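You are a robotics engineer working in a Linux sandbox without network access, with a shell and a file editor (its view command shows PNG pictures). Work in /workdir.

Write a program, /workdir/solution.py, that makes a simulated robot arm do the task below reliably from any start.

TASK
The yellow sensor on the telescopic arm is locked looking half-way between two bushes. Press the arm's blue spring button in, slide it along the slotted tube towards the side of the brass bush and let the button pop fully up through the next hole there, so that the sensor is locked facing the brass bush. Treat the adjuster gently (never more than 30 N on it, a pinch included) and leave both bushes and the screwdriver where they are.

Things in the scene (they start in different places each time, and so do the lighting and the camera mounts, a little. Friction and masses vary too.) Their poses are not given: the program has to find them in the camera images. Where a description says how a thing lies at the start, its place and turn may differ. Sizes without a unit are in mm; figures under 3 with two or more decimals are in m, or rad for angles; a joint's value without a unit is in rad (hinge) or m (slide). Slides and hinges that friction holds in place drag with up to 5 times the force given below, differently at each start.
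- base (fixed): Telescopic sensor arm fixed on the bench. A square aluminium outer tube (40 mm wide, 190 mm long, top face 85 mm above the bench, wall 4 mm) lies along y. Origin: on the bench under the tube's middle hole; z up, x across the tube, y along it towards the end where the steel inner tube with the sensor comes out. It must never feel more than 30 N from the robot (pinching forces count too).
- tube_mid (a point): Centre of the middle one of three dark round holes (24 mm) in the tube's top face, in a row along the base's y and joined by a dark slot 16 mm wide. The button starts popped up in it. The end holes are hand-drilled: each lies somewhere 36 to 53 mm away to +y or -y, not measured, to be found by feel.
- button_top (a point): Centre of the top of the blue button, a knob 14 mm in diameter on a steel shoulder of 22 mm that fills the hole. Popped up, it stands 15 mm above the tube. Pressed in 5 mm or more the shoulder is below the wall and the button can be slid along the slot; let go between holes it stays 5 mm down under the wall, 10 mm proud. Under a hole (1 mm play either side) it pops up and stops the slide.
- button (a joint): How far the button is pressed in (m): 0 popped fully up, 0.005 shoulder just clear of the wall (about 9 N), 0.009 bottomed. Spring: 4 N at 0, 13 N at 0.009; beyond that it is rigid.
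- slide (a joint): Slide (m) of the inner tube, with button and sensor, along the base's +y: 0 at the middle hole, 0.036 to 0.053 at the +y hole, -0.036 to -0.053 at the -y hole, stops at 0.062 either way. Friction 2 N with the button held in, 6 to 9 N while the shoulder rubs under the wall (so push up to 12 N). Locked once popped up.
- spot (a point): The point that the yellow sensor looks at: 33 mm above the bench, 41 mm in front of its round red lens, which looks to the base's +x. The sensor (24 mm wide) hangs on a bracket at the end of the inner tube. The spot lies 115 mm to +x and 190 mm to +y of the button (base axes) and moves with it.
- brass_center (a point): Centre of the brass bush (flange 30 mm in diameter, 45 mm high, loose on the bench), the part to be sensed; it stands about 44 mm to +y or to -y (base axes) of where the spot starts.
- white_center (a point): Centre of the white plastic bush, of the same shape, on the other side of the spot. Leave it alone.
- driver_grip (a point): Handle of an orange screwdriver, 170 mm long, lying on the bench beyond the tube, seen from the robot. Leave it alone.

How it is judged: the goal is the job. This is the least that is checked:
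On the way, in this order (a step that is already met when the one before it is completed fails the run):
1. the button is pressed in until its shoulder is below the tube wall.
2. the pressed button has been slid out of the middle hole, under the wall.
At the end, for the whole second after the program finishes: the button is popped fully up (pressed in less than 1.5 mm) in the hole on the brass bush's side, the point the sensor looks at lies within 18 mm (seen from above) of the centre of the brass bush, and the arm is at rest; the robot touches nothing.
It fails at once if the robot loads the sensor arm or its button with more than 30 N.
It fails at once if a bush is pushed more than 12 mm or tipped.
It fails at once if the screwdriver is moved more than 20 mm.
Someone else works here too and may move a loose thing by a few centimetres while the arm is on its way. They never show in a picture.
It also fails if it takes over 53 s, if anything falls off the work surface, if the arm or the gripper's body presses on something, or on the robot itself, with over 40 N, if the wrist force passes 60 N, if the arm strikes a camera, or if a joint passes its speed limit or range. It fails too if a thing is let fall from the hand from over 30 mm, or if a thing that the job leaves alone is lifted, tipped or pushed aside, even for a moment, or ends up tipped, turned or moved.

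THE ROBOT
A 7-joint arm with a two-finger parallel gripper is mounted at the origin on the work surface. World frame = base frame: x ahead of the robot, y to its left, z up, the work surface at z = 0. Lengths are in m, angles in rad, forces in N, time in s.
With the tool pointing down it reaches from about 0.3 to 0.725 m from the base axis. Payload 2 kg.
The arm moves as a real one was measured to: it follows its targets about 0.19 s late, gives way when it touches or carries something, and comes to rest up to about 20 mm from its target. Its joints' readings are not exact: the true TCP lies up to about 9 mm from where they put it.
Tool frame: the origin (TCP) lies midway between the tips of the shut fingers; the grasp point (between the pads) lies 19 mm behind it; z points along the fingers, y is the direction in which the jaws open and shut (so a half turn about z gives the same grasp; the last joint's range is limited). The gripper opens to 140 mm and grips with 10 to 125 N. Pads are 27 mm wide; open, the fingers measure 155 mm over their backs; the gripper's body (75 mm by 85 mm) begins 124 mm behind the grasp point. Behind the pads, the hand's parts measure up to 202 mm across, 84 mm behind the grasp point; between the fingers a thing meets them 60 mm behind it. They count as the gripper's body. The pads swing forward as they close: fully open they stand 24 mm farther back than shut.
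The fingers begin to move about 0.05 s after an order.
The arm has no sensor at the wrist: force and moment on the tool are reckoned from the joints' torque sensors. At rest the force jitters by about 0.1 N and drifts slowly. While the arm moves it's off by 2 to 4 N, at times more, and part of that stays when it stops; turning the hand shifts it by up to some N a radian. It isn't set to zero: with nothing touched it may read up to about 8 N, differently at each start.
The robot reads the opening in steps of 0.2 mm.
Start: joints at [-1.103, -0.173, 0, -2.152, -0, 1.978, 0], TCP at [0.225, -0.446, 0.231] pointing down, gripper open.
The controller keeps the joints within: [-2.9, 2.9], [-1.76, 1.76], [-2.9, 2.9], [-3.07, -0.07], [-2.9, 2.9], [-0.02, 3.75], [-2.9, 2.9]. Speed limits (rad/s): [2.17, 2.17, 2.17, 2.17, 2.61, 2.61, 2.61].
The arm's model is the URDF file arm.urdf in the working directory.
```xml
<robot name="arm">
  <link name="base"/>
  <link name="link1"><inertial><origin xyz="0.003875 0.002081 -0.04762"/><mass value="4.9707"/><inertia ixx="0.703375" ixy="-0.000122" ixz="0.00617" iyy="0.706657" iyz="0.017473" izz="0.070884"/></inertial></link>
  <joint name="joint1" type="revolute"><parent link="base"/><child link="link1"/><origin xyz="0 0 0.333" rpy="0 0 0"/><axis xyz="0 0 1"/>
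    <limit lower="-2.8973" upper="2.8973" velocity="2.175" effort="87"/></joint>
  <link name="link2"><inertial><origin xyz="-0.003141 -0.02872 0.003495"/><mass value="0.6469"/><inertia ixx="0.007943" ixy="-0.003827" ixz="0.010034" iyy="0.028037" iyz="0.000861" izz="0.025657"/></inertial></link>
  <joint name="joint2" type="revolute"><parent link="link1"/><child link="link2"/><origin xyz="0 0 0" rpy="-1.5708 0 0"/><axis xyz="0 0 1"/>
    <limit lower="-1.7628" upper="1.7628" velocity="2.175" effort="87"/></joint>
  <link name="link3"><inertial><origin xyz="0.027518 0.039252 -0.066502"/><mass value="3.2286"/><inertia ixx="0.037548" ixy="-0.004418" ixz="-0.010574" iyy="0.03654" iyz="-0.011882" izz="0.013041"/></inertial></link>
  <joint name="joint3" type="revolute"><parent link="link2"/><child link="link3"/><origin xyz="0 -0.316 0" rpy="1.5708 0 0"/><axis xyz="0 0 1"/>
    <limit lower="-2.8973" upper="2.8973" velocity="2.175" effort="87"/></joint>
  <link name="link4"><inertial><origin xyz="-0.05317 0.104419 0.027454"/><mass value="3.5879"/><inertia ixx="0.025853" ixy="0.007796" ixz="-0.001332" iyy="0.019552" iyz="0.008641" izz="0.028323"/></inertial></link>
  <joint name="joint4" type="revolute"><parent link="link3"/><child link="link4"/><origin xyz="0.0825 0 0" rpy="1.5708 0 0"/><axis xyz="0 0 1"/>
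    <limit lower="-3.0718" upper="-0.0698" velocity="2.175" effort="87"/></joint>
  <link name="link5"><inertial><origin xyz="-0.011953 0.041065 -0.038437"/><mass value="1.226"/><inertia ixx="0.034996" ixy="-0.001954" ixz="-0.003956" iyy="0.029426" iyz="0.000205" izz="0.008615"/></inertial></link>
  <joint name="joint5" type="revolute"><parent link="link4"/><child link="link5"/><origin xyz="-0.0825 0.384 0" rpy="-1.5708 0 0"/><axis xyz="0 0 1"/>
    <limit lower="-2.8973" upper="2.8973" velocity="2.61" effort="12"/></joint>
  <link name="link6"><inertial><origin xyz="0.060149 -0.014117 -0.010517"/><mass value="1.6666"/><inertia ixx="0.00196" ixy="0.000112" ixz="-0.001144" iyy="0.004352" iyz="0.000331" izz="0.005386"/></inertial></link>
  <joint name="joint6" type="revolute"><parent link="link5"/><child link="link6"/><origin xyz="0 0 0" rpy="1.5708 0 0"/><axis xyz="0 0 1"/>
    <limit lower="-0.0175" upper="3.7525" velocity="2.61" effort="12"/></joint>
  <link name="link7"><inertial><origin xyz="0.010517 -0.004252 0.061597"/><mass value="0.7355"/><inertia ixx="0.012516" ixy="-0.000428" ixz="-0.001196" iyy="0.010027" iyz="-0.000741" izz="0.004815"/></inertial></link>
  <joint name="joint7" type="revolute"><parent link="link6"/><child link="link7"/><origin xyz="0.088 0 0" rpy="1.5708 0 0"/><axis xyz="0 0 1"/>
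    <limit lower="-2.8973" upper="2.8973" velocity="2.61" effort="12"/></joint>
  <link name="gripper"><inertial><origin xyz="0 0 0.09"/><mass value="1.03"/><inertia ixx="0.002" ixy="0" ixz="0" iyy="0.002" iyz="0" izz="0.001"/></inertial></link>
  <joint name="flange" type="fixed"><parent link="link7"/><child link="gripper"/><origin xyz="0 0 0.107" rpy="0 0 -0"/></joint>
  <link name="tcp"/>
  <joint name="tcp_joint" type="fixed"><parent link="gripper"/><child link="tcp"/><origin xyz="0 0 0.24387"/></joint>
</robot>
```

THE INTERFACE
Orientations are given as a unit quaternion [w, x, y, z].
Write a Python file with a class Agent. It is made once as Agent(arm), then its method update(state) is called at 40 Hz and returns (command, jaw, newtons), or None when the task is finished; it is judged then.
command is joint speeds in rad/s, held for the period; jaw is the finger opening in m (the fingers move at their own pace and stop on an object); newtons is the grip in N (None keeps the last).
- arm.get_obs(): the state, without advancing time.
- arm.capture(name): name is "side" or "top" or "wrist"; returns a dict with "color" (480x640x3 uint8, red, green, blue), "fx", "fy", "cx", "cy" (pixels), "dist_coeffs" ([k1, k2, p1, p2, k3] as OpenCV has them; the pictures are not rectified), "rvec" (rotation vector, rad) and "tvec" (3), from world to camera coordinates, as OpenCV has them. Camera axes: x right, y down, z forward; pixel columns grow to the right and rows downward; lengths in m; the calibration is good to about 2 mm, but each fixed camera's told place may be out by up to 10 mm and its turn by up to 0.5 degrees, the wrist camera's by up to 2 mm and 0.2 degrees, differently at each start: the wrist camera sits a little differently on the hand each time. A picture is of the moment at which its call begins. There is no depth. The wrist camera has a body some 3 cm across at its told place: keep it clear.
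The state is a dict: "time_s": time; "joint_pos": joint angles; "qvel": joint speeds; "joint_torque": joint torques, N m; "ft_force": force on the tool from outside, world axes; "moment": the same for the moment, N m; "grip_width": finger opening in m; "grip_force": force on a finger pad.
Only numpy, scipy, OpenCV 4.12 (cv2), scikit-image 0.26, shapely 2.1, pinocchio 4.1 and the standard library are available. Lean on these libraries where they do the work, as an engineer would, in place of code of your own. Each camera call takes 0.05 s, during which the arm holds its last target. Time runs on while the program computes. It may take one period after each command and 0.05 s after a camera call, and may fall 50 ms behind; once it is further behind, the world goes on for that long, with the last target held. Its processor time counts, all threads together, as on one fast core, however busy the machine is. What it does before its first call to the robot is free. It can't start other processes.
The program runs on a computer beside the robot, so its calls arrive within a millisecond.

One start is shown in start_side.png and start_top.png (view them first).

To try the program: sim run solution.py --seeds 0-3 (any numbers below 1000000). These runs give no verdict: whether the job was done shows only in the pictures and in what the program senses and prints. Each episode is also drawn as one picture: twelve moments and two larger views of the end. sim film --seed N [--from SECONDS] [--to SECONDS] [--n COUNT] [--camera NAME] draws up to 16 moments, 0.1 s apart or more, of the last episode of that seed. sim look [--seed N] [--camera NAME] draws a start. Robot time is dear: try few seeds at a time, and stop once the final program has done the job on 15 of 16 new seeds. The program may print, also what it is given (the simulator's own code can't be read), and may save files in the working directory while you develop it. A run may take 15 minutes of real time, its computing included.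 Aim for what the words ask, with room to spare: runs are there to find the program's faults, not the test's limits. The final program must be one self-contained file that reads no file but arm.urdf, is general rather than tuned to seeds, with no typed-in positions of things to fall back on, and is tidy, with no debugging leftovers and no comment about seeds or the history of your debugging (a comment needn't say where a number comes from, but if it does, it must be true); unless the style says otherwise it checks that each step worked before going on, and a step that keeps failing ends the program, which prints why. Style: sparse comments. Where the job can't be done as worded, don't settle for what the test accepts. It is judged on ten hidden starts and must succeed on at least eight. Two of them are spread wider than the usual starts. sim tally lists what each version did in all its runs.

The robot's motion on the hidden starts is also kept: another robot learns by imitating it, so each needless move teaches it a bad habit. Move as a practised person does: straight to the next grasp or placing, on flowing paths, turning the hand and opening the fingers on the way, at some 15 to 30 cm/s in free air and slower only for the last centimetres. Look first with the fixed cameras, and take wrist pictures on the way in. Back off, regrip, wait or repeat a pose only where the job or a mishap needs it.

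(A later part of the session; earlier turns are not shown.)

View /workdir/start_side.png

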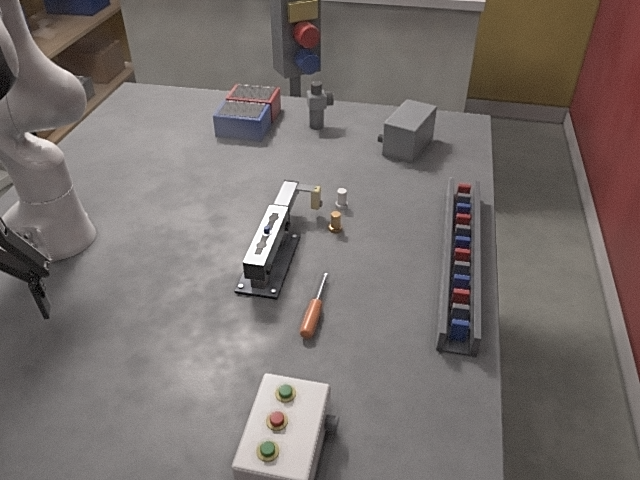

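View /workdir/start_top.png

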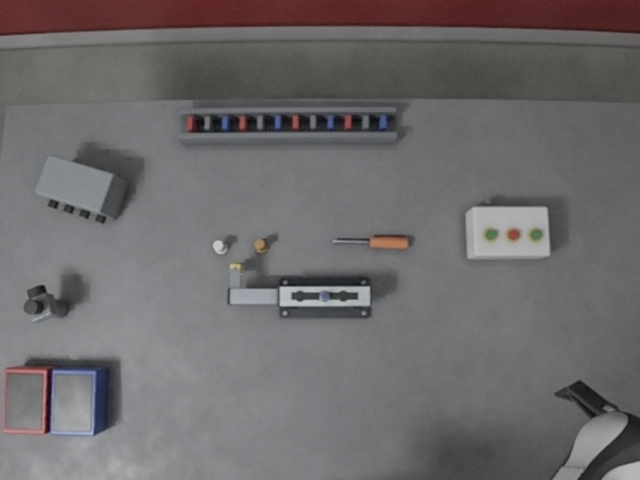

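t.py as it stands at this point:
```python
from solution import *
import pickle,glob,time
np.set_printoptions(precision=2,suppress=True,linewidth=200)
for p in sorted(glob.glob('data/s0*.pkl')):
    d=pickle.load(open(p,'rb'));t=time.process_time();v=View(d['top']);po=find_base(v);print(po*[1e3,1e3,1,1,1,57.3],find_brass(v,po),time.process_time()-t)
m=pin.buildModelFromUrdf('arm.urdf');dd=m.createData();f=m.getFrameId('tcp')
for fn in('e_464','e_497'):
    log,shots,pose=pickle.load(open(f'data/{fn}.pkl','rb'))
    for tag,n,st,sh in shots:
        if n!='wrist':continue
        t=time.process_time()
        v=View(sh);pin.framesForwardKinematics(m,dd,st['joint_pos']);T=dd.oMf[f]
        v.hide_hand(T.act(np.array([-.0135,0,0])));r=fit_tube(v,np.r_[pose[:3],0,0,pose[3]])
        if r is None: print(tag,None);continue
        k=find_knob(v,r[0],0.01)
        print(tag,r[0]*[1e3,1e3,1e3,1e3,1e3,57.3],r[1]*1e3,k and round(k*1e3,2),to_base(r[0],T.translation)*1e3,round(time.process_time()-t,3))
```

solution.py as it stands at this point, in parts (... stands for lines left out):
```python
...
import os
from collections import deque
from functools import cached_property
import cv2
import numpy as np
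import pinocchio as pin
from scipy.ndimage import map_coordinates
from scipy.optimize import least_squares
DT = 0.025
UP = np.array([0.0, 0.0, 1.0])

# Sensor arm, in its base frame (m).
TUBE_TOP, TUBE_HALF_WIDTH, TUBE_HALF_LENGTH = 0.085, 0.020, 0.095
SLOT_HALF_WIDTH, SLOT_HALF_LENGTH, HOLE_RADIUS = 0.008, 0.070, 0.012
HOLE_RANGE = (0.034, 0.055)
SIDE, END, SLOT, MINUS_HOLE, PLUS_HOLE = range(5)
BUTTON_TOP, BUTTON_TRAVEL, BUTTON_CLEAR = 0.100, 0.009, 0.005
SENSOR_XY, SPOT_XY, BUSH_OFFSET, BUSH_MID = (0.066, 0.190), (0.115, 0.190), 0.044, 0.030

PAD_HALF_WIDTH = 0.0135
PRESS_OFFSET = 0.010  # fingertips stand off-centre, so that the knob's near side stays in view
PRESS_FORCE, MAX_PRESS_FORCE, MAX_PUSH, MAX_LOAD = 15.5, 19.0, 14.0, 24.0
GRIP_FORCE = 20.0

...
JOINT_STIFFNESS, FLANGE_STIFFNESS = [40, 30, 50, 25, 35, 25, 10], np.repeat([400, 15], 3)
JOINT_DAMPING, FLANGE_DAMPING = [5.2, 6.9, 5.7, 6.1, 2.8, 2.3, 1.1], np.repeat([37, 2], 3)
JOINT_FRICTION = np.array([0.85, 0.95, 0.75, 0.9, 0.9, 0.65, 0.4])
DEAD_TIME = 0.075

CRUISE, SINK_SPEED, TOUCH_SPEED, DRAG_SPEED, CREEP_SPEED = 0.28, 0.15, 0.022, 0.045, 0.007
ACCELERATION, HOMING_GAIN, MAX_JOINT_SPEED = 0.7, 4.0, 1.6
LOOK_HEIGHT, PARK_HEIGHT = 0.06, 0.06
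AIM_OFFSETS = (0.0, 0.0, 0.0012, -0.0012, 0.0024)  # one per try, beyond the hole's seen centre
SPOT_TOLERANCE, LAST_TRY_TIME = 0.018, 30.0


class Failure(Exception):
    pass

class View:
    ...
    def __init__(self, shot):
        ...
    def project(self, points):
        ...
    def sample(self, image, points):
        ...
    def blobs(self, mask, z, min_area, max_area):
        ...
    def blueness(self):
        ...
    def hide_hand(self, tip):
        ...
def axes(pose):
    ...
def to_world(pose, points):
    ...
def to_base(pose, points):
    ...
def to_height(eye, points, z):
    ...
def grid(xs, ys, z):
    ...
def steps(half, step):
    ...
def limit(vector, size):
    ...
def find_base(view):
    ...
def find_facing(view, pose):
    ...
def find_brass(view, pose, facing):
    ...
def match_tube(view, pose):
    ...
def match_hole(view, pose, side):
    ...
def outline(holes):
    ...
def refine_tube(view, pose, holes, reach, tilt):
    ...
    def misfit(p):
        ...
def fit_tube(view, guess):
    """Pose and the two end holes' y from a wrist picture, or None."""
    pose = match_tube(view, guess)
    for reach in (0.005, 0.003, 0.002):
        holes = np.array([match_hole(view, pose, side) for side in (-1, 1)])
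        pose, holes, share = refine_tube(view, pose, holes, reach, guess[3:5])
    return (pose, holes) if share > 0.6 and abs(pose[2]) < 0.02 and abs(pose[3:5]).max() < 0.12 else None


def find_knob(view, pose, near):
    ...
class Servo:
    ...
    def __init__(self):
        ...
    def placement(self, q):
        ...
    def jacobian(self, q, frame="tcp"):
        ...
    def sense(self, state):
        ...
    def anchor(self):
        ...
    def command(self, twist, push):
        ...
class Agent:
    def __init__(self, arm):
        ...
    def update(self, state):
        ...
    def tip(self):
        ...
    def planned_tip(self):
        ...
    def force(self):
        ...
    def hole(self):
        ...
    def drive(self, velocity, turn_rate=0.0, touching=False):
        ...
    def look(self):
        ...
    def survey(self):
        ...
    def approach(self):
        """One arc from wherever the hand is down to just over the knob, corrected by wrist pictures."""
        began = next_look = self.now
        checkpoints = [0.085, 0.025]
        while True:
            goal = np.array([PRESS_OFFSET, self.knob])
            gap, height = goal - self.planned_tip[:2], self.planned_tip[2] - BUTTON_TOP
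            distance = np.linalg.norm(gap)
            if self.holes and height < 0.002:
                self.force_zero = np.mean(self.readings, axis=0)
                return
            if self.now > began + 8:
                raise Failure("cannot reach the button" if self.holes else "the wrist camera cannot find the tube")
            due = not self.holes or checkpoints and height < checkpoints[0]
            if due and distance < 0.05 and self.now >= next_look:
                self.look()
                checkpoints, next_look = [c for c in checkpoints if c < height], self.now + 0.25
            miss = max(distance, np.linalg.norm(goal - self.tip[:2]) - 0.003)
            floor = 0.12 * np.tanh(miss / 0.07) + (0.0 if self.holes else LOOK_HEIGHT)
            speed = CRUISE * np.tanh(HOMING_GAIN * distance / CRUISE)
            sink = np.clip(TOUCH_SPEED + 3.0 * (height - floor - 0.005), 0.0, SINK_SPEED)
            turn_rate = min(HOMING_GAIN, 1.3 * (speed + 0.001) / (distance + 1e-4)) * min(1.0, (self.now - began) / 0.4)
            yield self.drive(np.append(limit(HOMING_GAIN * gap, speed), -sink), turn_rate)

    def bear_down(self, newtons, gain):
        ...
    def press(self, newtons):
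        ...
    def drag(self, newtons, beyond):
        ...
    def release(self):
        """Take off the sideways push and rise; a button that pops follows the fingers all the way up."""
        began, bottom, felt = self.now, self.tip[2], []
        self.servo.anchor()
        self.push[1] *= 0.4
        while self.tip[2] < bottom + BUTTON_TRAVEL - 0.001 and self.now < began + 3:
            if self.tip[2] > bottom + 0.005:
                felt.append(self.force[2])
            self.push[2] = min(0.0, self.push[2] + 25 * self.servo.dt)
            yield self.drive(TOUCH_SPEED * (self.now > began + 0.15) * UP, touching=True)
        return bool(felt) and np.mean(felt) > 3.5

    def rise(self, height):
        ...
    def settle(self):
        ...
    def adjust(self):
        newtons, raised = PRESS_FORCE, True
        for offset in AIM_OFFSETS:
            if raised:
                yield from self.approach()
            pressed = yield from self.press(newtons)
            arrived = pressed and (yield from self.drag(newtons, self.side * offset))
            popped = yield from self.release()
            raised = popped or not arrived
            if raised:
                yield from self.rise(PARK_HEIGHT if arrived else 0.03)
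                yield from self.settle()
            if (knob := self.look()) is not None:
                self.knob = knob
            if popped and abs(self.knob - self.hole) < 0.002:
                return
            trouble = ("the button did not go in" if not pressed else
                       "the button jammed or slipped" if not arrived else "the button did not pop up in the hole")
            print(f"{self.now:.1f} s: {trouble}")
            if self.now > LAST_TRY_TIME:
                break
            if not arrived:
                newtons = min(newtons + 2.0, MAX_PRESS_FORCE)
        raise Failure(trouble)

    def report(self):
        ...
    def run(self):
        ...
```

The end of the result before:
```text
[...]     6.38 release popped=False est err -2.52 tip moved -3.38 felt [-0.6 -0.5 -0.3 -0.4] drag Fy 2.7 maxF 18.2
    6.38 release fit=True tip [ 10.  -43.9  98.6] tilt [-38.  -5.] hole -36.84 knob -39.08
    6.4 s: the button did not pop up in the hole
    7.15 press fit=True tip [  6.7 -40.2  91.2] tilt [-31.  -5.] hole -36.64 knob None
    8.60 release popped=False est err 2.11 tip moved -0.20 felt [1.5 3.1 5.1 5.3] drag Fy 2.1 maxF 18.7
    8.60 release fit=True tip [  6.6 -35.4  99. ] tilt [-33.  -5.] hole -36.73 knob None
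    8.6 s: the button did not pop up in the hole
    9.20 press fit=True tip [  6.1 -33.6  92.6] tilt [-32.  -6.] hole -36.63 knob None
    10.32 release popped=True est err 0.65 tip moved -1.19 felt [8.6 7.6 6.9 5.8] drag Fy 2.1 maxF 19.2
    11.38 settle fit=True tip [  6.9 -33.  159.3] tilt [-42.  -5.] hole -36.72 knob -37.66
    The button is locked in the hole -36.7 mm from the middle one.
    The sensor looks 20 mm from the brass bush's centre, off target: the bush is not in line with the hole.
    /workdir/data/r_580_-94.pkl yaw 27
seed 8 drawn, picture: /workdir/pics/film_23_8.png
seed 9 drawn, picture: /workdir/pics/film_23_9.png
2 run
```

```bash
cd /workdir; cat > t3.py <<'E'
from solution import *
import pickle,glob
np.set_printoptions(precision=1,suppress=True)
for fn in sorted(glob.glob('data/r_*.pkl')):
    log,shots,pose=pickle.load(open(fn,'rb'))
    v=View(shots[0][3]);p=find_base(v);p2=p.copy();p2[5]=pose[5]
    out=[find_brass(v,p,1),find_brass(v,p2,1)]
    for s in shots[2:4]+shots[-1:]:
        v=View(s[3]);r=fit_tube(v,pose);out.append(r and find_brass(v,r[0],1))
    print(fn,[None if o is None else o*1e3 for o in out],round(log[-1]['knob']*1e3))
E
python3 t3.py
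cat solution.py > mu.py; cat >> mu.py <<'E'
class Agent(Agent):
    def adjust(s):
        yield from s.approach()
        s.push[:]=0
        for i in range(50):
            s.bear_down(6,3.); yield s.drive(-TOUCH_SPEED*UP*(i<8),touching=True)
        y0=s.tip[1];R=[]
        for i in range(200):
            s.bear_down(6,1.5); s.push[1]+=.06
            if s.tip[1]-y0>.0025:R.append(np.r_[s.force,s.tip[2]*1e3])
            if s.tip[1]-y0>.006 or abs(s.force[1])>14:break
            yield s.drive(np.array([0,.004,0]),touching=True)
        print(len(R),np.round(R[::max(1,len(R)//5)],1).tolist(),s.force)
        s.push[:]=0;s.servo.anchor()
        yield from s.rise(.02)
    def report(s):pass
E
sim run mu.py --seeds 10-14 | grep -v drawn
```

View /workdir/pics/film_23_9.png

```text
data/r_445_0.pkl [array([-10.4,  44.4]), array([-2. , 40.5]), array([-27. ,  23.6]), None, array([-9.5, 38. ])] 37
data/r_453_-67.pkl [array([-11.2,  50.4]), array([-0.3, 45.3]), array([-25.5,  26. ]), None, array([-5.9, 42.8])] 51
data/r_468_-38.pkl [array([ 1.5, 38. ]), array([-0.5, 39. ]), None, None, array([-10.2,  36.7])] 52
data/r_511_1.pkl [array([-8.6, 41.8]), array([-3.4, 39.4]), None, None, array([-8.4, 37.1])] 50
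data/r_513_92.pkl [array([  1.3, -47.5]), array([ -0.2, -46.3]), array([ -5.8, -46.3]), array([ -5.6, -46.7]), array([ -7.1, -48.2])] -38
data/r_513_93.pkl [array([  1.3, -47.5]), array([  0. , -46.5]), array([ -5.6, -46. ]), array([ -6.4, -47.4]), array([ -7. , -48.2])] -38
data/r_514_90.pkl [array([ -4.8, -44.3]), array([ -2.3, -46.3]), array([ -6.4, -46.9]), array([ -6.1, -46.9]), array([ -6.7, -47.9])] -39
data/r_542_57.pkl [array([  4.3, -51.3]), array([  1.2, -48.7]), array([-10.2, -54.1]), array([-10.6, -53.5]), array([-10.9, -56. ])] -37
data/r_544_15.pkl [array([ 4.4, 39.4]), array([ 2.3, 40.5]), array([-24.3,  25.1]), array([-23.8,  25.1]), array([-5. , 39.8])] 36
data/r_544_16.pkl [array([ 4.4, 39.4]), array([ 2.4, 40.5]), array([-24.2,  25.2]), array([-23.9,  24.9]), array([-5. , 39.6])] 36
data/r_580_-94.pkl [array([ -3.9, -40. ]), array([  0.5, -43.4]), array([ -8.4, -48.9]), array([-11.4, -51.9]), array([-12. , -52.8])] -38
data/r_601_-95.pkl [array([ 8.3, 37.7]), array([ 1.1, 41.5]), array([-25.3,  23.3]), None, array([-4.5, 37.9])] 36
seed 10: ran (8.7 s)
  peaks (forces smoothed over 0.04 s; joint_speed as a share of its limit): {'wrist_N': 9.8, 'joint_speed': 0.16}
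  printed:
    16 [[1.2, -6.8, 7.3, 99.5], [0.6, -7.6, 6.7, 99.6], [0.4, -7.2, 6.8, 99.6], [0.6, -7.4, 6.3, 99.6], [0.7, -6.7, 6.3, 99.6], [0.6, -6.9, 5.7, 99.7]] [ 0.62670955 -6.89256751  5.74677583]
seed 11: ran (8.22 s)
  peaks (forces smoothed over 0.04 s; joint_speed as a share of its limit): {'wrist_N': 9.21, 'joint_speed': 0.19}
  printed:
    19 [[0.4, -6.7, 6.5, 101.1], [-0.4, -6.4, 6.9, 101.1], [-0.1, -6.1, 6.7, 101.1], [-0.4, -6.8, 6.9, 101.1], [0.2, -6.5, 6.7, 101.1], [0.0, -6.3, 6.7, 101.1], [-0.7, -6.1, 6.7, 101.2]] [-0.66102661 -6.12292628  6.67404375]
seed 12: ran (9.17 s)
  peaks (forces smoothed over 0.04 s; joint_speed as a share of its limit): {'wrist_N': 8.82, 'joint_speed': 0.21}
  printed:
    19 [[1.3, -7.0, 7.0, 98.0], [0.0, -6.8, 6.8, 98.0], [-0.9, -7.0, 5.7, 97.9], [-1.1, -6.5, 6.9, 97.9], [-2.3, -6.3, 7.2, 97.9], [-1.8, -6.9, 7.2, 97.9], [-1.8, -7.7, 7.2, 97.9]] [-1.81165817 -7.70447778  7.19107654]
seed 13: ran (9.2 s)
  peaks (forces smoothed over 0.04 s; joint_speed as a share of its limit): {'wrist_N': 10.19, 'joint_speed': 0.22}
  printed:
    10 [[0.5, -7.5, 6.5, 98.8], [0.5, -7.0, 6.2, 98.8], [0.6, -7.1, 6.3, 98.9], [0.5, -6.8, 5.2, 98.9], [0.6, -6.5, 6.1, 98.9]] [ 0.92119457 -6.12306224  6.19591133]
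seed 14: ran (8.25 s)
  peaks (forces smoothed over 0.04 s; joint_speed as a share of its limit): {'wrist_N': 7.11, 'joint_speed': 0.17}
  printed:
    13 [[-0.4, -4.7, 5.5, 100.5], [-0.6, -5.7, 5.5, 100.6], [-1.1, -5.5, 4.8, 100.6], [-0.3, -5.2, 4.3, 100.6], [-0.5, -5.2, 4.4, 100.7], [0.1, -5.6, 4.1, 100.7], [0.0, -5.5, 4.3, 100.7]] [ 0.04633477 -5.49074589  4.28840578]
5 run
```

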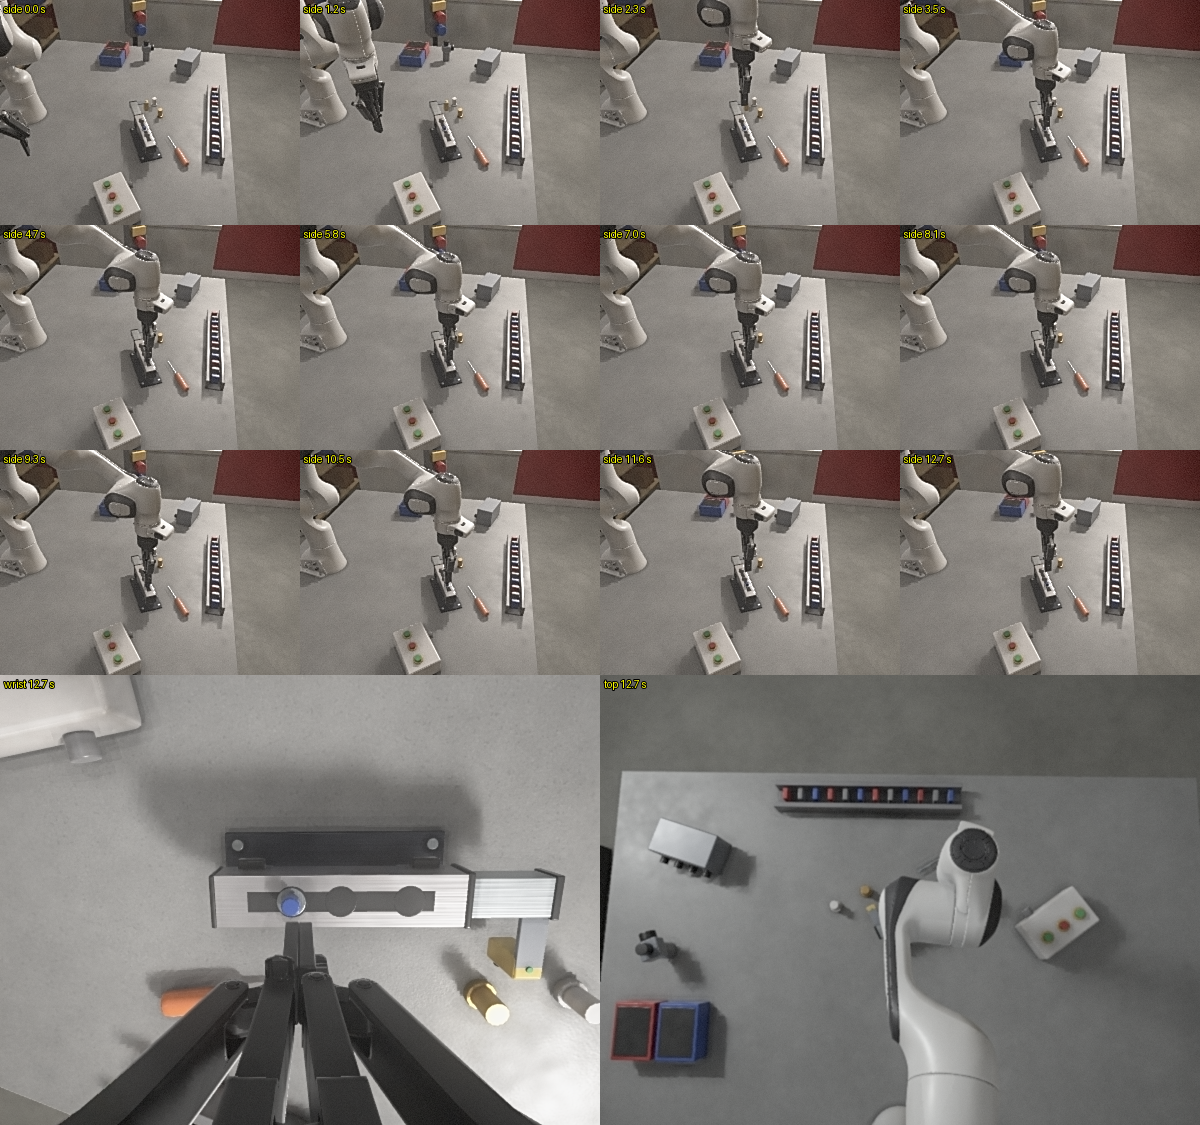

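```bash
cd /workdir; export OMP_NUM_THREADS=1 OPENBLAS_NUM_THREADS=1; cat > ed.py <<'E'
s=open('solution.py').read()
def rep(a,b):
    global s
    assert s.count(a)>=1,a
    s=s.replace(a,b)
rep('0.044, 0.030','0.044, 0.018')
rep('(0.0, 0.0, 0.0012, -0.0012, 0.0024)','(0.0, 0.0, 0.0012, -0.0012, 0.0024, -0.0024)')
rep('newtons, raised = PRESS_FORCE, True','newtons = PRESS_FORCE')
rep('''            if raised:
                yield from self.approach()
''','''            yield from self.approach()
''')
rep('''            raised = popped or not arrived
            if raised:
                yield from self.rise(PARK_HEIGHT if arrived else 0.03)
                yield from self.settle()
''','''            yield from self.rise(PARK_HEIGHT if arrived and popped else RETRY_HEIGHT)
            yield from self.settle()
''')
rep('LOOK_HEIGHT, PARK_HEIGHT = 0.06, 0.06','LOOK_HEIGHT, PARK_HEIGHT, RETRY_HEIGHT = 0.06, 0.06, 0.02  # over the button')
rep('checkpoints = [0.085, 0.025]','checkpoints = [] if self.holes else [0.085, 0.025]')
rep('self.push[1] *= 0.4\n','push = self.push * [1.0, 0.6, 1.0]  # some forward push keeps the knob from drifting back\n')
rep('''            self.push[2] = min(0.0, self.push[2] + 25 * self.servo.dt)
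''','''            self.push = push * max(0.0, 1 - (self.now + DT - began) / 0.55)
''')
rep('Take off the sideways push and rise','Ease off and rise')
open('solution.py','w').write(s)
E
python3 ed.py; python3 off.py 8;python3 off.py 4 None 0.0016
cat > t4.py <<'E'
from solution import *
import pickle,glob
np.set_printoptions(precision=2,suppress=True,linewidth=200)
rng=np.random.default_rng(0)
def mod(sh,g,t,n):
    im=np.clip(sh['color']*g*np.array([1+t,1,1-t])+rng.normal(0,n,sh['color'].shape),0,255).astype(np.uint8);return View(dict(sh,color=im))
V=[(1,0,0),(.5,0,2),(1.5,0,0),(1,.12,2),(1,-.12,2),(.35,.08,3)]
tops=[pickle.load(open(f,'rb'))['top'] for f in sorted(glob.glob('data/s0*'))]+[pickle.load(open(f,'rb'))[1][0][3] for f in('data/r_445_0.pkl','data/r_580_-94.pkl')]
for sh in tops:
    v=View(sh);p=find_base(v);b=find_brass(v,p,1)
    o=[]
    for a in V:
        w=mod(sh,*a);q=find_base(w);c=None if q is None else find_brass(w,q,find_facing(w,q));o.append('X' if q is None else 'x' if c is None else 'ok' if abs(c[1]-b[1])<.012 else 'BAD')
    print('blue',v.sample(v.blueness,to_world(p,[[0,0,.1]])),'brass',v.sample(v.blueness,to_world(p,[[.115+b[0],.19+b[1],.03]])),o)
sv=Servo();import collections;C=collections.Counter()
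for fn in sorted(glob.glob('data/r_*.pkl')):
    log,shots,pose=pickle.load(open(fn,'rb'))
    for s in shots[2:5]:
      ref=None
      for a in V:
        v=mod(s[3],*a);v.hide_hand(sv.placement(s[2]['joint_pos']).act(np.array([-.0135,0,0])))
        g=pose.copy()
        if ref is not None: g[:3]=to_world(pose,[0,0,.085])-[0,0,.085]+rng.uniform(-1,1,3)*[.028,.028,.008];g[3:5]=0;g[5]+=rng.uniform(-.08,.08)
        r=fit_tube(v,g)
        if ref is None: ref=r;continue
        C[a,'none' if r is None else 'ok' if np.linalg.norm(to_world(r[0],[0,0,.1])-to_world(ref[0],[0,0,.1]))<.003 and abs(r[1]-ref[1]).max()<.0006 else 'BAD']+=1
for k in sorted(C):print(k,C[k])
E
python3 t4.py
```

```text
0 f0= 2.3 ok=True T=7.8 touch [   9.9    0.4] times [   3.8    4.4    6.0    6.6] stop -0.44 pop 0.28 peak 19.5 
1 f0= 8.3 ok=True T=7.2 touch [   9.0    0.8] times [   3.2    3.8    5.4    6.0] stop -0.37 pop 0.27 peak 18.6 
2 f0= 7.4 ok=True T=7.6 touch [   9.1    0.3] times [   3.5    4.2    5.8    6.3] stop -0.33 pop 0.23 peak 19.6 
3 f0= 6.7 ok=True T=7.2 touch [   8.4   -0.1] times [   3.3    4.0    5.5    6.1] stop -0.38 pop 0.23 peak 17.5 
4 f0= 8.3 ok=True T=7.8 touch [   8.6    0.3] times [   3.7    4.5    6.1    6.6] stop -0.20 pop 0.38 peak 19.2 
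5 f0= 9.8 ok=True T=7.8 touch [   9.2    0.0] times [   3.7    4.3    6.0    6.6] stop -0.50 pop 0.02 peak 19.3 
6 f0= 9.8 ok=True T=7.0 touch [  10.0   -0.1] times [   3.2    3.8    5.4    5.9] stop -0.41 pop 0.18 peak 18.7 
7 f0= 5.6 ok=True T=7.2 touch [   9.9    0.4] times [   3.5    4.1    5.5    6.1] stop -0.44 pop 0.29 peak 18.5 
0 f0= 2.3 ok=True T=14.8 touch [   9.9    0.4] times [   3.8    4.4    5.9    6.7] stop -1.88 pop -0.67 peak 19.5 7.6 s: the button did not pop up in the hole|11.0 s: the button did not pop up in the hole
1 f0= 8.3 ok=True T=24.4 touch [   9.0    0.8] times [   3.2    3.8    5.3    6.2] stop -2.19 pop -0.08 peak 18.6 7.1 s: the button did not pop up in the hole|10.2 s: the button did not pop up in the hole|14.7 s: the button did not pop up in the hole|19.2 s: the button did not pop up in the hole
2 f0= 7.4 ok=True T=28.7 touch [   9.1    0.3] times [   3.5    4.2    5.8    6.6] stop 1.32 pop -0.00 peak 19.6 7.3 s: the button did not pop up in the hole|10.7 s: the button did not pop up in the hole|14.8 s: the button did not pop up in the hole|19.4 s: the button did not pop up in the hole|23.9 s: the button did not pop up in the hole
3 f0= 6.7 ok=True T=24.7 touch [   8.4   -0.1] times [   3.3    4.0    5.5    6.3] stop -1.91 pop 0.00 peak 17.5 7.0 s: the button did not pop up in the hole|10.5 s: the button did not pop up in the hole|14.9 s: the button did not pop up in the hole|19.6 s: the button did not pop up in the hole
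blue [0.29] brass [-0.31] ['ok', 'ok', 'ok', 'ok', 'ok', 'ok']
blue [0.25] brass [-0.32] ['ok', 'ok', 'ok', 'ok', 'ok', 'ok']
blue [0.29] brass [-0.31] ['ok', 'ok', 'ok', 'ok', 'ok', 'ok']
blue [0.29] brass [-0.31] ['ok', 'ok', 'ok', 'ok', 'ok', 'ok']
blue [0.28] brass [-0.31] ['ok', 'ok', 'ok', 'ok', 'ok', 'ok']
blue [0.27] brass [-0.32] ['ok', 'ok', 'ok', 'ok', 'ok', 'ok']
blue [0.27] brass [-0.26] ['ok', 'ok', 'ok', 'ok', 'ok', 'ok']
blue [0.28] brass [-0.33] ['ok', 'ok', 'ok', 'ok', 'ok', 'ok']
blue [0.27] brass [-0.31] ['ok', 'ok', 'ok', 'ok', 'ok', 'ok']
blue [0.29] brass [-0.3] ['ok', 'ok', 'ok', 'ok', 'ok', 'ok']
((0.35, 0.08, 3), 'BAD') 3
((0.35, 0.08, 3), 'ok') 33
((0.5, 0, 2), 'BAD') 3
((0.5, 0, 2), 'ok') 33
((1, -0.12, 2), 'BAD') 4
((1, -0.12, 2), 'ok') 32
((1, 0.12, 2), 'BAD') 3
((1, 0.12, 2), 'ok') 33
((1.5, 0, 0), 'BAD') 5
((1.5, 0, 0), 'ok') 31
```

```bash
cd /workdir; sed -i "s/^        C\[a,/        if r is not None and not(np.linalg.norm(to_world(r[0],[0,0,.1])-to_world(ref[0],[0,0,.1]))<.003 and abs(r[1]-ref[1]).max()<.0006): print(fn,s[0],a,(to_world(r[0],[0,0,.1])-to_world(ref[0],[0,0,.1]))*1e3,r[1]*1e3,ref[1]*1e3,log[-1]['knob']>0)\n&/" t4.py; python3 t4.py | grep data
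```

```text
data/r_445_0.pkl drag (0.35, 0.08, 3) [-0.84 -3.21  3.52] [-37.08  38.39] [-38.58  37.18] True
data/r_453_-67.pkl approach (1, 0.12, 2) [-0.77 -1.45  1.2 ] [-50.47  52.34] [-51.27  51.84] True
data/r_468_-38.pkl drag (1, -0.12, 2) [-0.32 -2.62  4.44] [-37.66  53.18] [-38.93  52.65] True
data/r_513_92.pkl drag (1.5, 0, 0) [ 1.29 -2.06 -0.11] [-35.98  38.  ] [-36.95  37.04] False
data/r_513_93.pkl approach (1.5, 0, 0) [ 1.32 -2.11  0.35] [-35.93  37.91] [-36.86  37.02] False
data/r_514_90.pkl approach (1.5, 0, 0) [-0.02 -1.55  1.75] [-36.79  38.93] [-37.87  38.31] False
data/r_542_57.pkl approach (0.35, 0.08, 3) [ 0.03 -1.02  1.69] [-35.45  53.21] [-36.21  53.  ] False
data/r_542_57.pkl drag (1, 0.12, 2) [-2.99 -1.84  9.88] [-32.22  53.25] [-36.09  53.04] False
data/r_542_57.pkl drag (1, -0.12, 2) [-4.7  -3.29 14.73] [-32.2   53.46] [-36.09  53.04] False
data/r_544_15.pkl approach (0.5, 0, 2) [ 0.2  -1.6   2.36] [-49.33  37.81] [-50.39  37.18] True
data/r_544_15.pkl drag (1, -0.12, 2) [-0.63 -3.25  3.3 ] [-49.25  38.38] [-50.22  37.17] True
data/r_544_16.pkl approach (0.5, 0, 2) [-0.44 -1.63  4.92] [-49.26  37.19] [-50.35  37.12] True
data/r_544_16.pkl approach (1.5, 0, 0) [ 0.26 -1.61  2.33] [-49.28  37.85] [-50.36  37.14] True
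data/r_544_16.pkl drag (0.5, 0, 2) [-0.36 -1.69  3.42] [-48.74  37.85] [-50.28  37.2 ] True
data/r_544_16.pkl drag (1, -0.12, 2) [-0.56 -3.08  3.03] [-49.36  38.37] [-50.28  37.2 ] True
data/r_580_-94.pkl approach (1.5, 0, 0) [ 0.65 -1.35  1.17] [-35.89  51.57] [-36.7  51.2] False
data/r_601_-95.pkl drag (1, 0.12, 2) [-0.63 -0.73  3.  ] [-35.98  37.65] [-37.3  37.3] True
data/r_601_-95.pkl drag (0.35, 0.08, 3) [ 0.81 -1.1  -1.26] [-36.85  38.3 ] [-37.3  37.3] True
```

```bash
cd /workdir; export OMP_NUM_THREADS=1 OPENBLAS_NUM_THREADS=1; cp solution.py base.py
for v in "0.006, 0.006, 0.002|10" "0.007, 0.007, 0.004, 0.002|10" "0.005, 0.003, 0.002|25" "0.007, 0.005, 0.002|20"; do sed "s/reach in (0.005, 0.003, 0.002)/reach in (${v%|*})/; s/max_nfev=10/max_nfev=${v#*|}/" base.py > solution.py; echo "$v"; python3 t4.py | grep -E "^data|none" | cut -c1-130; python3 t.py | tail -2 | awk '{print $NF}'; done; cp base.py solution.py
```

```text
0.006, 0.006, 0.002|10
data/r_445_0.pkl drag (0.35, 0.08, 3) [-1.34 -0.34  4.6 ] [-37.87  36.53] [-38.58  37.18] True
data/r_453_-67.pkl approach (1, 0.12, 2) [-0.77 -1.46  1.18] [-50.47  52.33] [-51.26  51.83] True
data/r_468_-38.pkl drag (1, -0.12, 2) [ 0.27 -0.82  1.34] [-38.32  52.92] [-38.93  52.64] True
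data/r_511_1.pkl approach (0.5, 0, 2) [-0.99 -1.27  3.5 ] [-51.21  50.33] [-52.43  50.24] True
data/r_513_92.pkl approach (1.5, 0, 0) [ 0.74 -1.12  0.94] [-36.14  37.8 ] [-36.81  37.18] False
data/r_513_92.pkl drag (1.5, 0, 0) [ 1.39 -2.08  0.51] [-35.72  37.99] [-36.95  37.04] False
data/r_513_93.pkl approach (1, -0.12, 2) [ 0.54 -1.15  2.04] [-36.08  37.78] [-36.78  37.25] False
data/r_513_93.pkl approach (1.5, 0, 0) [ 1.53 -2.21  0.32] [-35.86  38.01] [-36.86  37.02] False
data/r_513_93.pkl approach (0.35, 0.08, 3) [ 1.07 -1.13  0.19] [-36.16  37.55] [-36.86  37.02] False
data/r_513_93.pkl drag (1.5, 0, 0) [ 0.85 -1.42  0.92] [-35.94  37.67] [-36.88  36.99] False
data/r_514_90.pkl approach (1.5, 0, 0) [-1.12 -1.14  5.85] [-36.59  38.08] [-37.87  38.31] False
data/r_542_57.pkl approach (0.35, 0.08, 3) [-1.04 -1.63  5.69] [-34.64  52.98] [-36.21  53.  ] False
data/r_542_57.pkl drag (1, 0.12, 2) [-0.36 -1.28  2.47] [-35.01  52.88] [-36.09  53.04] False
data/r_542_57.pkl drag (1, -0.12, 2) [-2.2  -2.46  7.31] [-32.78  53.37] [-36.09  53.04] False
data/r_544_15.pkl approach (0.5, 0, 2) [ 0.23 -1.63  2.25] [-49.38  37.82] [-50.39  37.18] True
data/r_544_15.pkl drag (1, -0.12, 2) [-0.3  -1.67  3.24] [-49.43  37.43] [-50.23  37.17] True
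data/r_544_16.pkl approach (0.5, 0, 2) [-0.35 -2.38  5.21] [-48.52  37.83] [-50.35  37.12] True
data/r_544_16.pkl drag (0.5, 0, 2) [-0.44 -1.16  3.32] [-49.21  37.39] [-50.28  37.2 ] True
data/r_544_16.pkl drag (1, -0.12, 2) [-0.36 -2.52  3.88] [-48.61  38.25] [-50.28  37.2 ] True
data/r_580_-94.pkl approach (1.5, 0, 0) [ 0.65 -1.35  1.17] [-35.89  51.57] [-36.7  51.2] False
data/r_580_-94.pkl drag (0.35, 0.08, 3) [ 0.6  -1.74  1.03] [-35.57  51.77] [-36.68  51.37] False
0.007, 0.007, 0.004, 0.002|10
data/r_445_0.pkl drag (0.35, 0.08, 3) [-0.8  -1.51  3.76] [-37.04  37.73] [-38.58  37.18] True
data/r_468_-38.pkl drag (1, -0.12, 2) [-0.23 -2.6   4.62] [-37.59  53.16] [-38.93  52.64] True
data/r_513_92.pkl drag (1.5, 0, 0) [ 1.27 -1.54  0.56] [-35.9   37.82] [-36.95  37.04] False
data/r_513_93.pkl approach (1, -0.12, 2) [-0.12 -1.67  5.22] [-35.39  37.75] [-36.8   37.23] False
data/r_513_93.pkl approach (1.5, 0, 0) [ 1.35 -2.42  1.19] [-35.6   38.02] [-36.86  37.02] False
data/r_513_93.pkl approach (0.35, 0.08, 3) [ 0.92 -1.87  1.92] [-35.6   37.69] [-36.86  37.02] False
data/r_513_93.pkl drag (1.5, 0, 0) [ 1.36 -2.23  0.86] [-35.64  38.01] [-36.88  36.99] False
data/r_514_90.pkl approach (1.5, 0, 0) [-1.02 -1.19  5.51] [-36.61  38.16] [-37.86  38.31] False
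data/r_542_57.pkl approach (0.35, 0.08, 3) [-0.94 -1.4   5.32] [-34.85  52.86] [-36.21  53.  ] False
data/r_542_57.pkl approach (1, 0.12, 2) [ 0.08 -1.1   1.21] [-35.53  53.1 ] [-36.19  52.85] False
data/r_542_57.pkl approach (1, -0.12, 2) [-0.01 -1.17  1.31] [-35.5   53.12] [-36.19  52.85] False
data/r_542_57.pkl drag (1, 0.12, 2) [-1.23  0.25  4.96] [-35.57  51.54] [-36.09  53.04] False
data/r_542_57.pkl drag (1, -0.12, 2) [-0.88  0.9   3.98] [-36.32  51.28] [-36.09  53.04] False
data/r_544_15.pkl drag (1, -0.12, 2) [-0.03 -2.26  2.84] [-48.95  38.09] [-50.22  37.17] True
data/r_544_16.pkl approach (0.5, 0, 2) [ 0.33 -1.82  2.34] [-49.3   37.79] [-50.35  37.12] True
data/r_544_16.pkl drag (0.5, 0, 2) [ 0.03 -1.36  2.16] [-49.26  37.78] [-50.28  37.2 ] True
data/r_544_16.pkl drag (1, -0.12, 2) [-0.57 -1.84  4.38] [-48.66  37.72] [-50.28  37.2 ] True
data/r_580_-94.pkl drag (0.35, 0.08, 3) [ 0.61 -1.65  0.93] [-35.63  51.76] [-36.68  51.37] False
0.005, 0.003, 0.002|25
data/r_513_92.pkl drag (1.5, 0, 0) [ 1.25 -1.85 -0.08] [-36.08  37.84] [-36.95  37.04] False
data/r_542_57.pkl drag (1, 0.12, 2) [-3.11 -1.38  9.89] [-32.48  53.17] [-36.09  53.04] False
data/r_542_57.pkl drag (1, -0.12, 2) [-4.78 -4.5  15.35] [-30.53  53.62] [-36.09  53.04] False
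0.007, 0.005, 0.002|20
Traceback (most recent call last):
  File "/workdir/t.py", line 5, in <module>
    d=pickle.load(open(p,'rb'));t=time.process_time();v=View(d['top']);po=find_base(v);print(po*[1e3,1e3,1,1,1,57.3],find_brass(v,po),time.process_time()-t)
                                                                                                                     ~~~~~~~~~~^^^^^^
TypeError: find_brass() missing 1 required positional argument: 'facing'
Traceback (most recent call last):
  File "/workdir/t.py", line 5, in <module>
    d=pickle.load(open(p,'rb'));t=time.process_time();v=View(d['top']);po=find_base(v);print(po*[1e3,1e3,1,1,1,57.3],find_brass(v,po),time.process_time()-t)
                                                                                                                     ~~~~~~~~~~^^^^^^
TypeError: find_brass() missing 1 required positional argument: 'facing'
Traceback (most recent call last):
  File "/workdir/t.py", line 5, in <module>
    d=pickle.load(open(p,'rb'));t=time.process_time();v=View(d['top']);po=find_base(v);print(po*[1e3,1e3,1,1,1,57.3],find_brass(v,po),time.process_time()-t)
                                                                                                                     ~~~~~~~~~~^^^^^^
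TypeError: find_brass() missing 1 required positional argument: 'facing'
Traceback (most recent call last):
  File "/workdir/t.py", line 5, in <module>
    d=pickle.load(open(p,'rb'));t=time.process_time();v=View(d['top']);po=find_base(v);print(po*[1e3,1e3,1,1,1,57.3],find_brass(v,po),time.process_time()-t)
                                                                                                                     ~~~~~~~~~~^^^^^^
TypeError: find_brass() missing 1 required positional argument: 'facing'
```

```bash
cd /workdir; sed "s/reach in (0.005, 0.003, 0.002)/reach in (0.007, 0.005, 0.002)/; s/max_nfev=10/max_nfev=20/" base.py > solution.py; sed -i 's/find_brass(v,po)/find_brass(v,po,1)/' t.py; python3 t.py | awk '{printf $NF" "}'; echo
cat solution.py hook.py > dev.py; cat >> dev.py <<'E'
AIM_OFFSETS=(0.003,-0.003,0,0,0.0012)
E
sim run dev.py --seeds 8-9 | grep -v -e drawn -e "approach fit"
```

```text
0.01541254000000003 0.011862580000000067 0.010006640000000067 0.009029739999999897 0.009251650000000167 0.010076450000000126 0.009797529999999943 0.010709609999999925 None 0.035 0.03 0.03 0.029 0.029 0.03 0.03 0.03 0.031 0.032 0.031 0.029 0.03 0.03 0.032 0.031 0.034 None None 0.032 0.029 0.028 0.028 0.03 0.03 0.03 0.029 0.03 0.03 0.031 0.03 0.029 0.03 0.032 0.032 
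seed 8: ran (15.82 s)
  peaks (forces smoothed over 0.04 s; joint_speed as a share of its limit): {'wrist_N': 19.22, 'joint_speed': 0.2}
  printed:
    4.47 drag fit=True tip [ 9.6 11.1 92.8] tilt [-26.  -8.] hole 37.16 knob 12.05
    4.83 drag fit=True tip [ 9.5 27.3 93. ] tilt [-26.  -8.] hole 37.17 knob 28.64
    6.38 release popped=False est err 2.47 tip moved -0.52 felt [-1.  -0.3  0.2 -0.2] drag Fy -6.1 maxF 21.7
    6.97 settle fit=True tip [  9.2  39.5 118.9] tilt [-30.  -8.] hole 37.19 knob 39.6
    7.0 s: the button did not pop up in the hole
    8.18 press fit=True tip [ 8.5 39.8 93.6] tilt [-30.  -8.] hole 37.04 knob 39.62
    9.78 release popped=False est err -2.28 tip moved -0.70 felt [-1.2 -1.  -1.3 -1.8] drag Fy -5.3 maxF 21.7
    10.32 settle fit=True tip [  8.4  35.9 118.5] tilt [-32.  -9.] hole 37.04 knob 34.75
    10.3 s: the button did not pop up in the hole
    11.55 press fit=True tip [ 8.2 34.6 93.2] tilt [-31.  -8.] hole 37.08 knob 35.25
    13.43 release popped=True est err -0.53 tip moved -0.43 felt [7.5 6.9 6.2 4.9] drag Fy -4.9 maxF 21.7
    14.47 settle fit=True tip [  8.   39.  158.7] tilt [-30. -10.] hole 37.03 knob 35.84
    The button is locked in the hole +37.1 mm from the middle one.
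    The sensor looks 8 mm from the brass bush's centre, on target.
    /workdir/data/r_445_0.pkl yaw 10
seed 9: ran (15.72 s)
  peaks (forces smoothed over 0.04 s; joint_speed as a share of its limit): {'wrist_N': 18.11, 'joint_speed': 0.21}
  printed:
    4.42 drag fit=True tip [  8.9 -13.6  92.1] tilt [-32.  -7.] hole -36.69 knob -11.54
    4.78 drag fit=True tip [  9.1 -29.7  91.6] tilt [-31.  -7.] hole -36.63 knob -27.93
    6.40 release popped=False est err -2.48 tip moved -1.32 felt [-0.5 -0.4 -0.4 -0.4] drag Fy 2.7 maxF 18.3
    7.00 settle fit=True tip [  9.8 -40.5 118. ] tilt [-36.  -9.] hole -36.69 knob -40.17
    7.0 s: the button did not pop up in the hole
    8.55 press fit=True tip [  7.2 -38.2  91.2] tilt [-31.  -8.] hole -36.65 knob None
    10.05 release popped=False est err 2.00 tip moved -0.64 felt [-1.3 -1.6 -1.7 -2. ] drag Fy 2.1 maxF 19.2
    10.60 settle fit=True tip [  7.2 -31.1 118.1] tilt [-37.  -9.] hole -36.73 knob -33.49
    10.6 s: the button did not pop up in the hole
    12.18 press fit=True tip [  7.3 -32.1  91.3] tilt [-30.  -7.] hole -36.53 knob None
    13.38 release popped=True est err 0.67 tip moved -1.46 felt [4.9 5.2 5.1 4.5] drag Fy 1.6 maxF 19.2
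    14.38 settle fit=True tip [  8.1 -32.4 158.6] tilt [-46.  -8.] hole -36.92 knob -35.97
    The button is locked in the hole -36.7 mm from the middle one.
    The sensor looks 12 mm from the brass bush's centre, on target.
    /workdir/data/r_580_-94.pkl yaw 27
2 run
```

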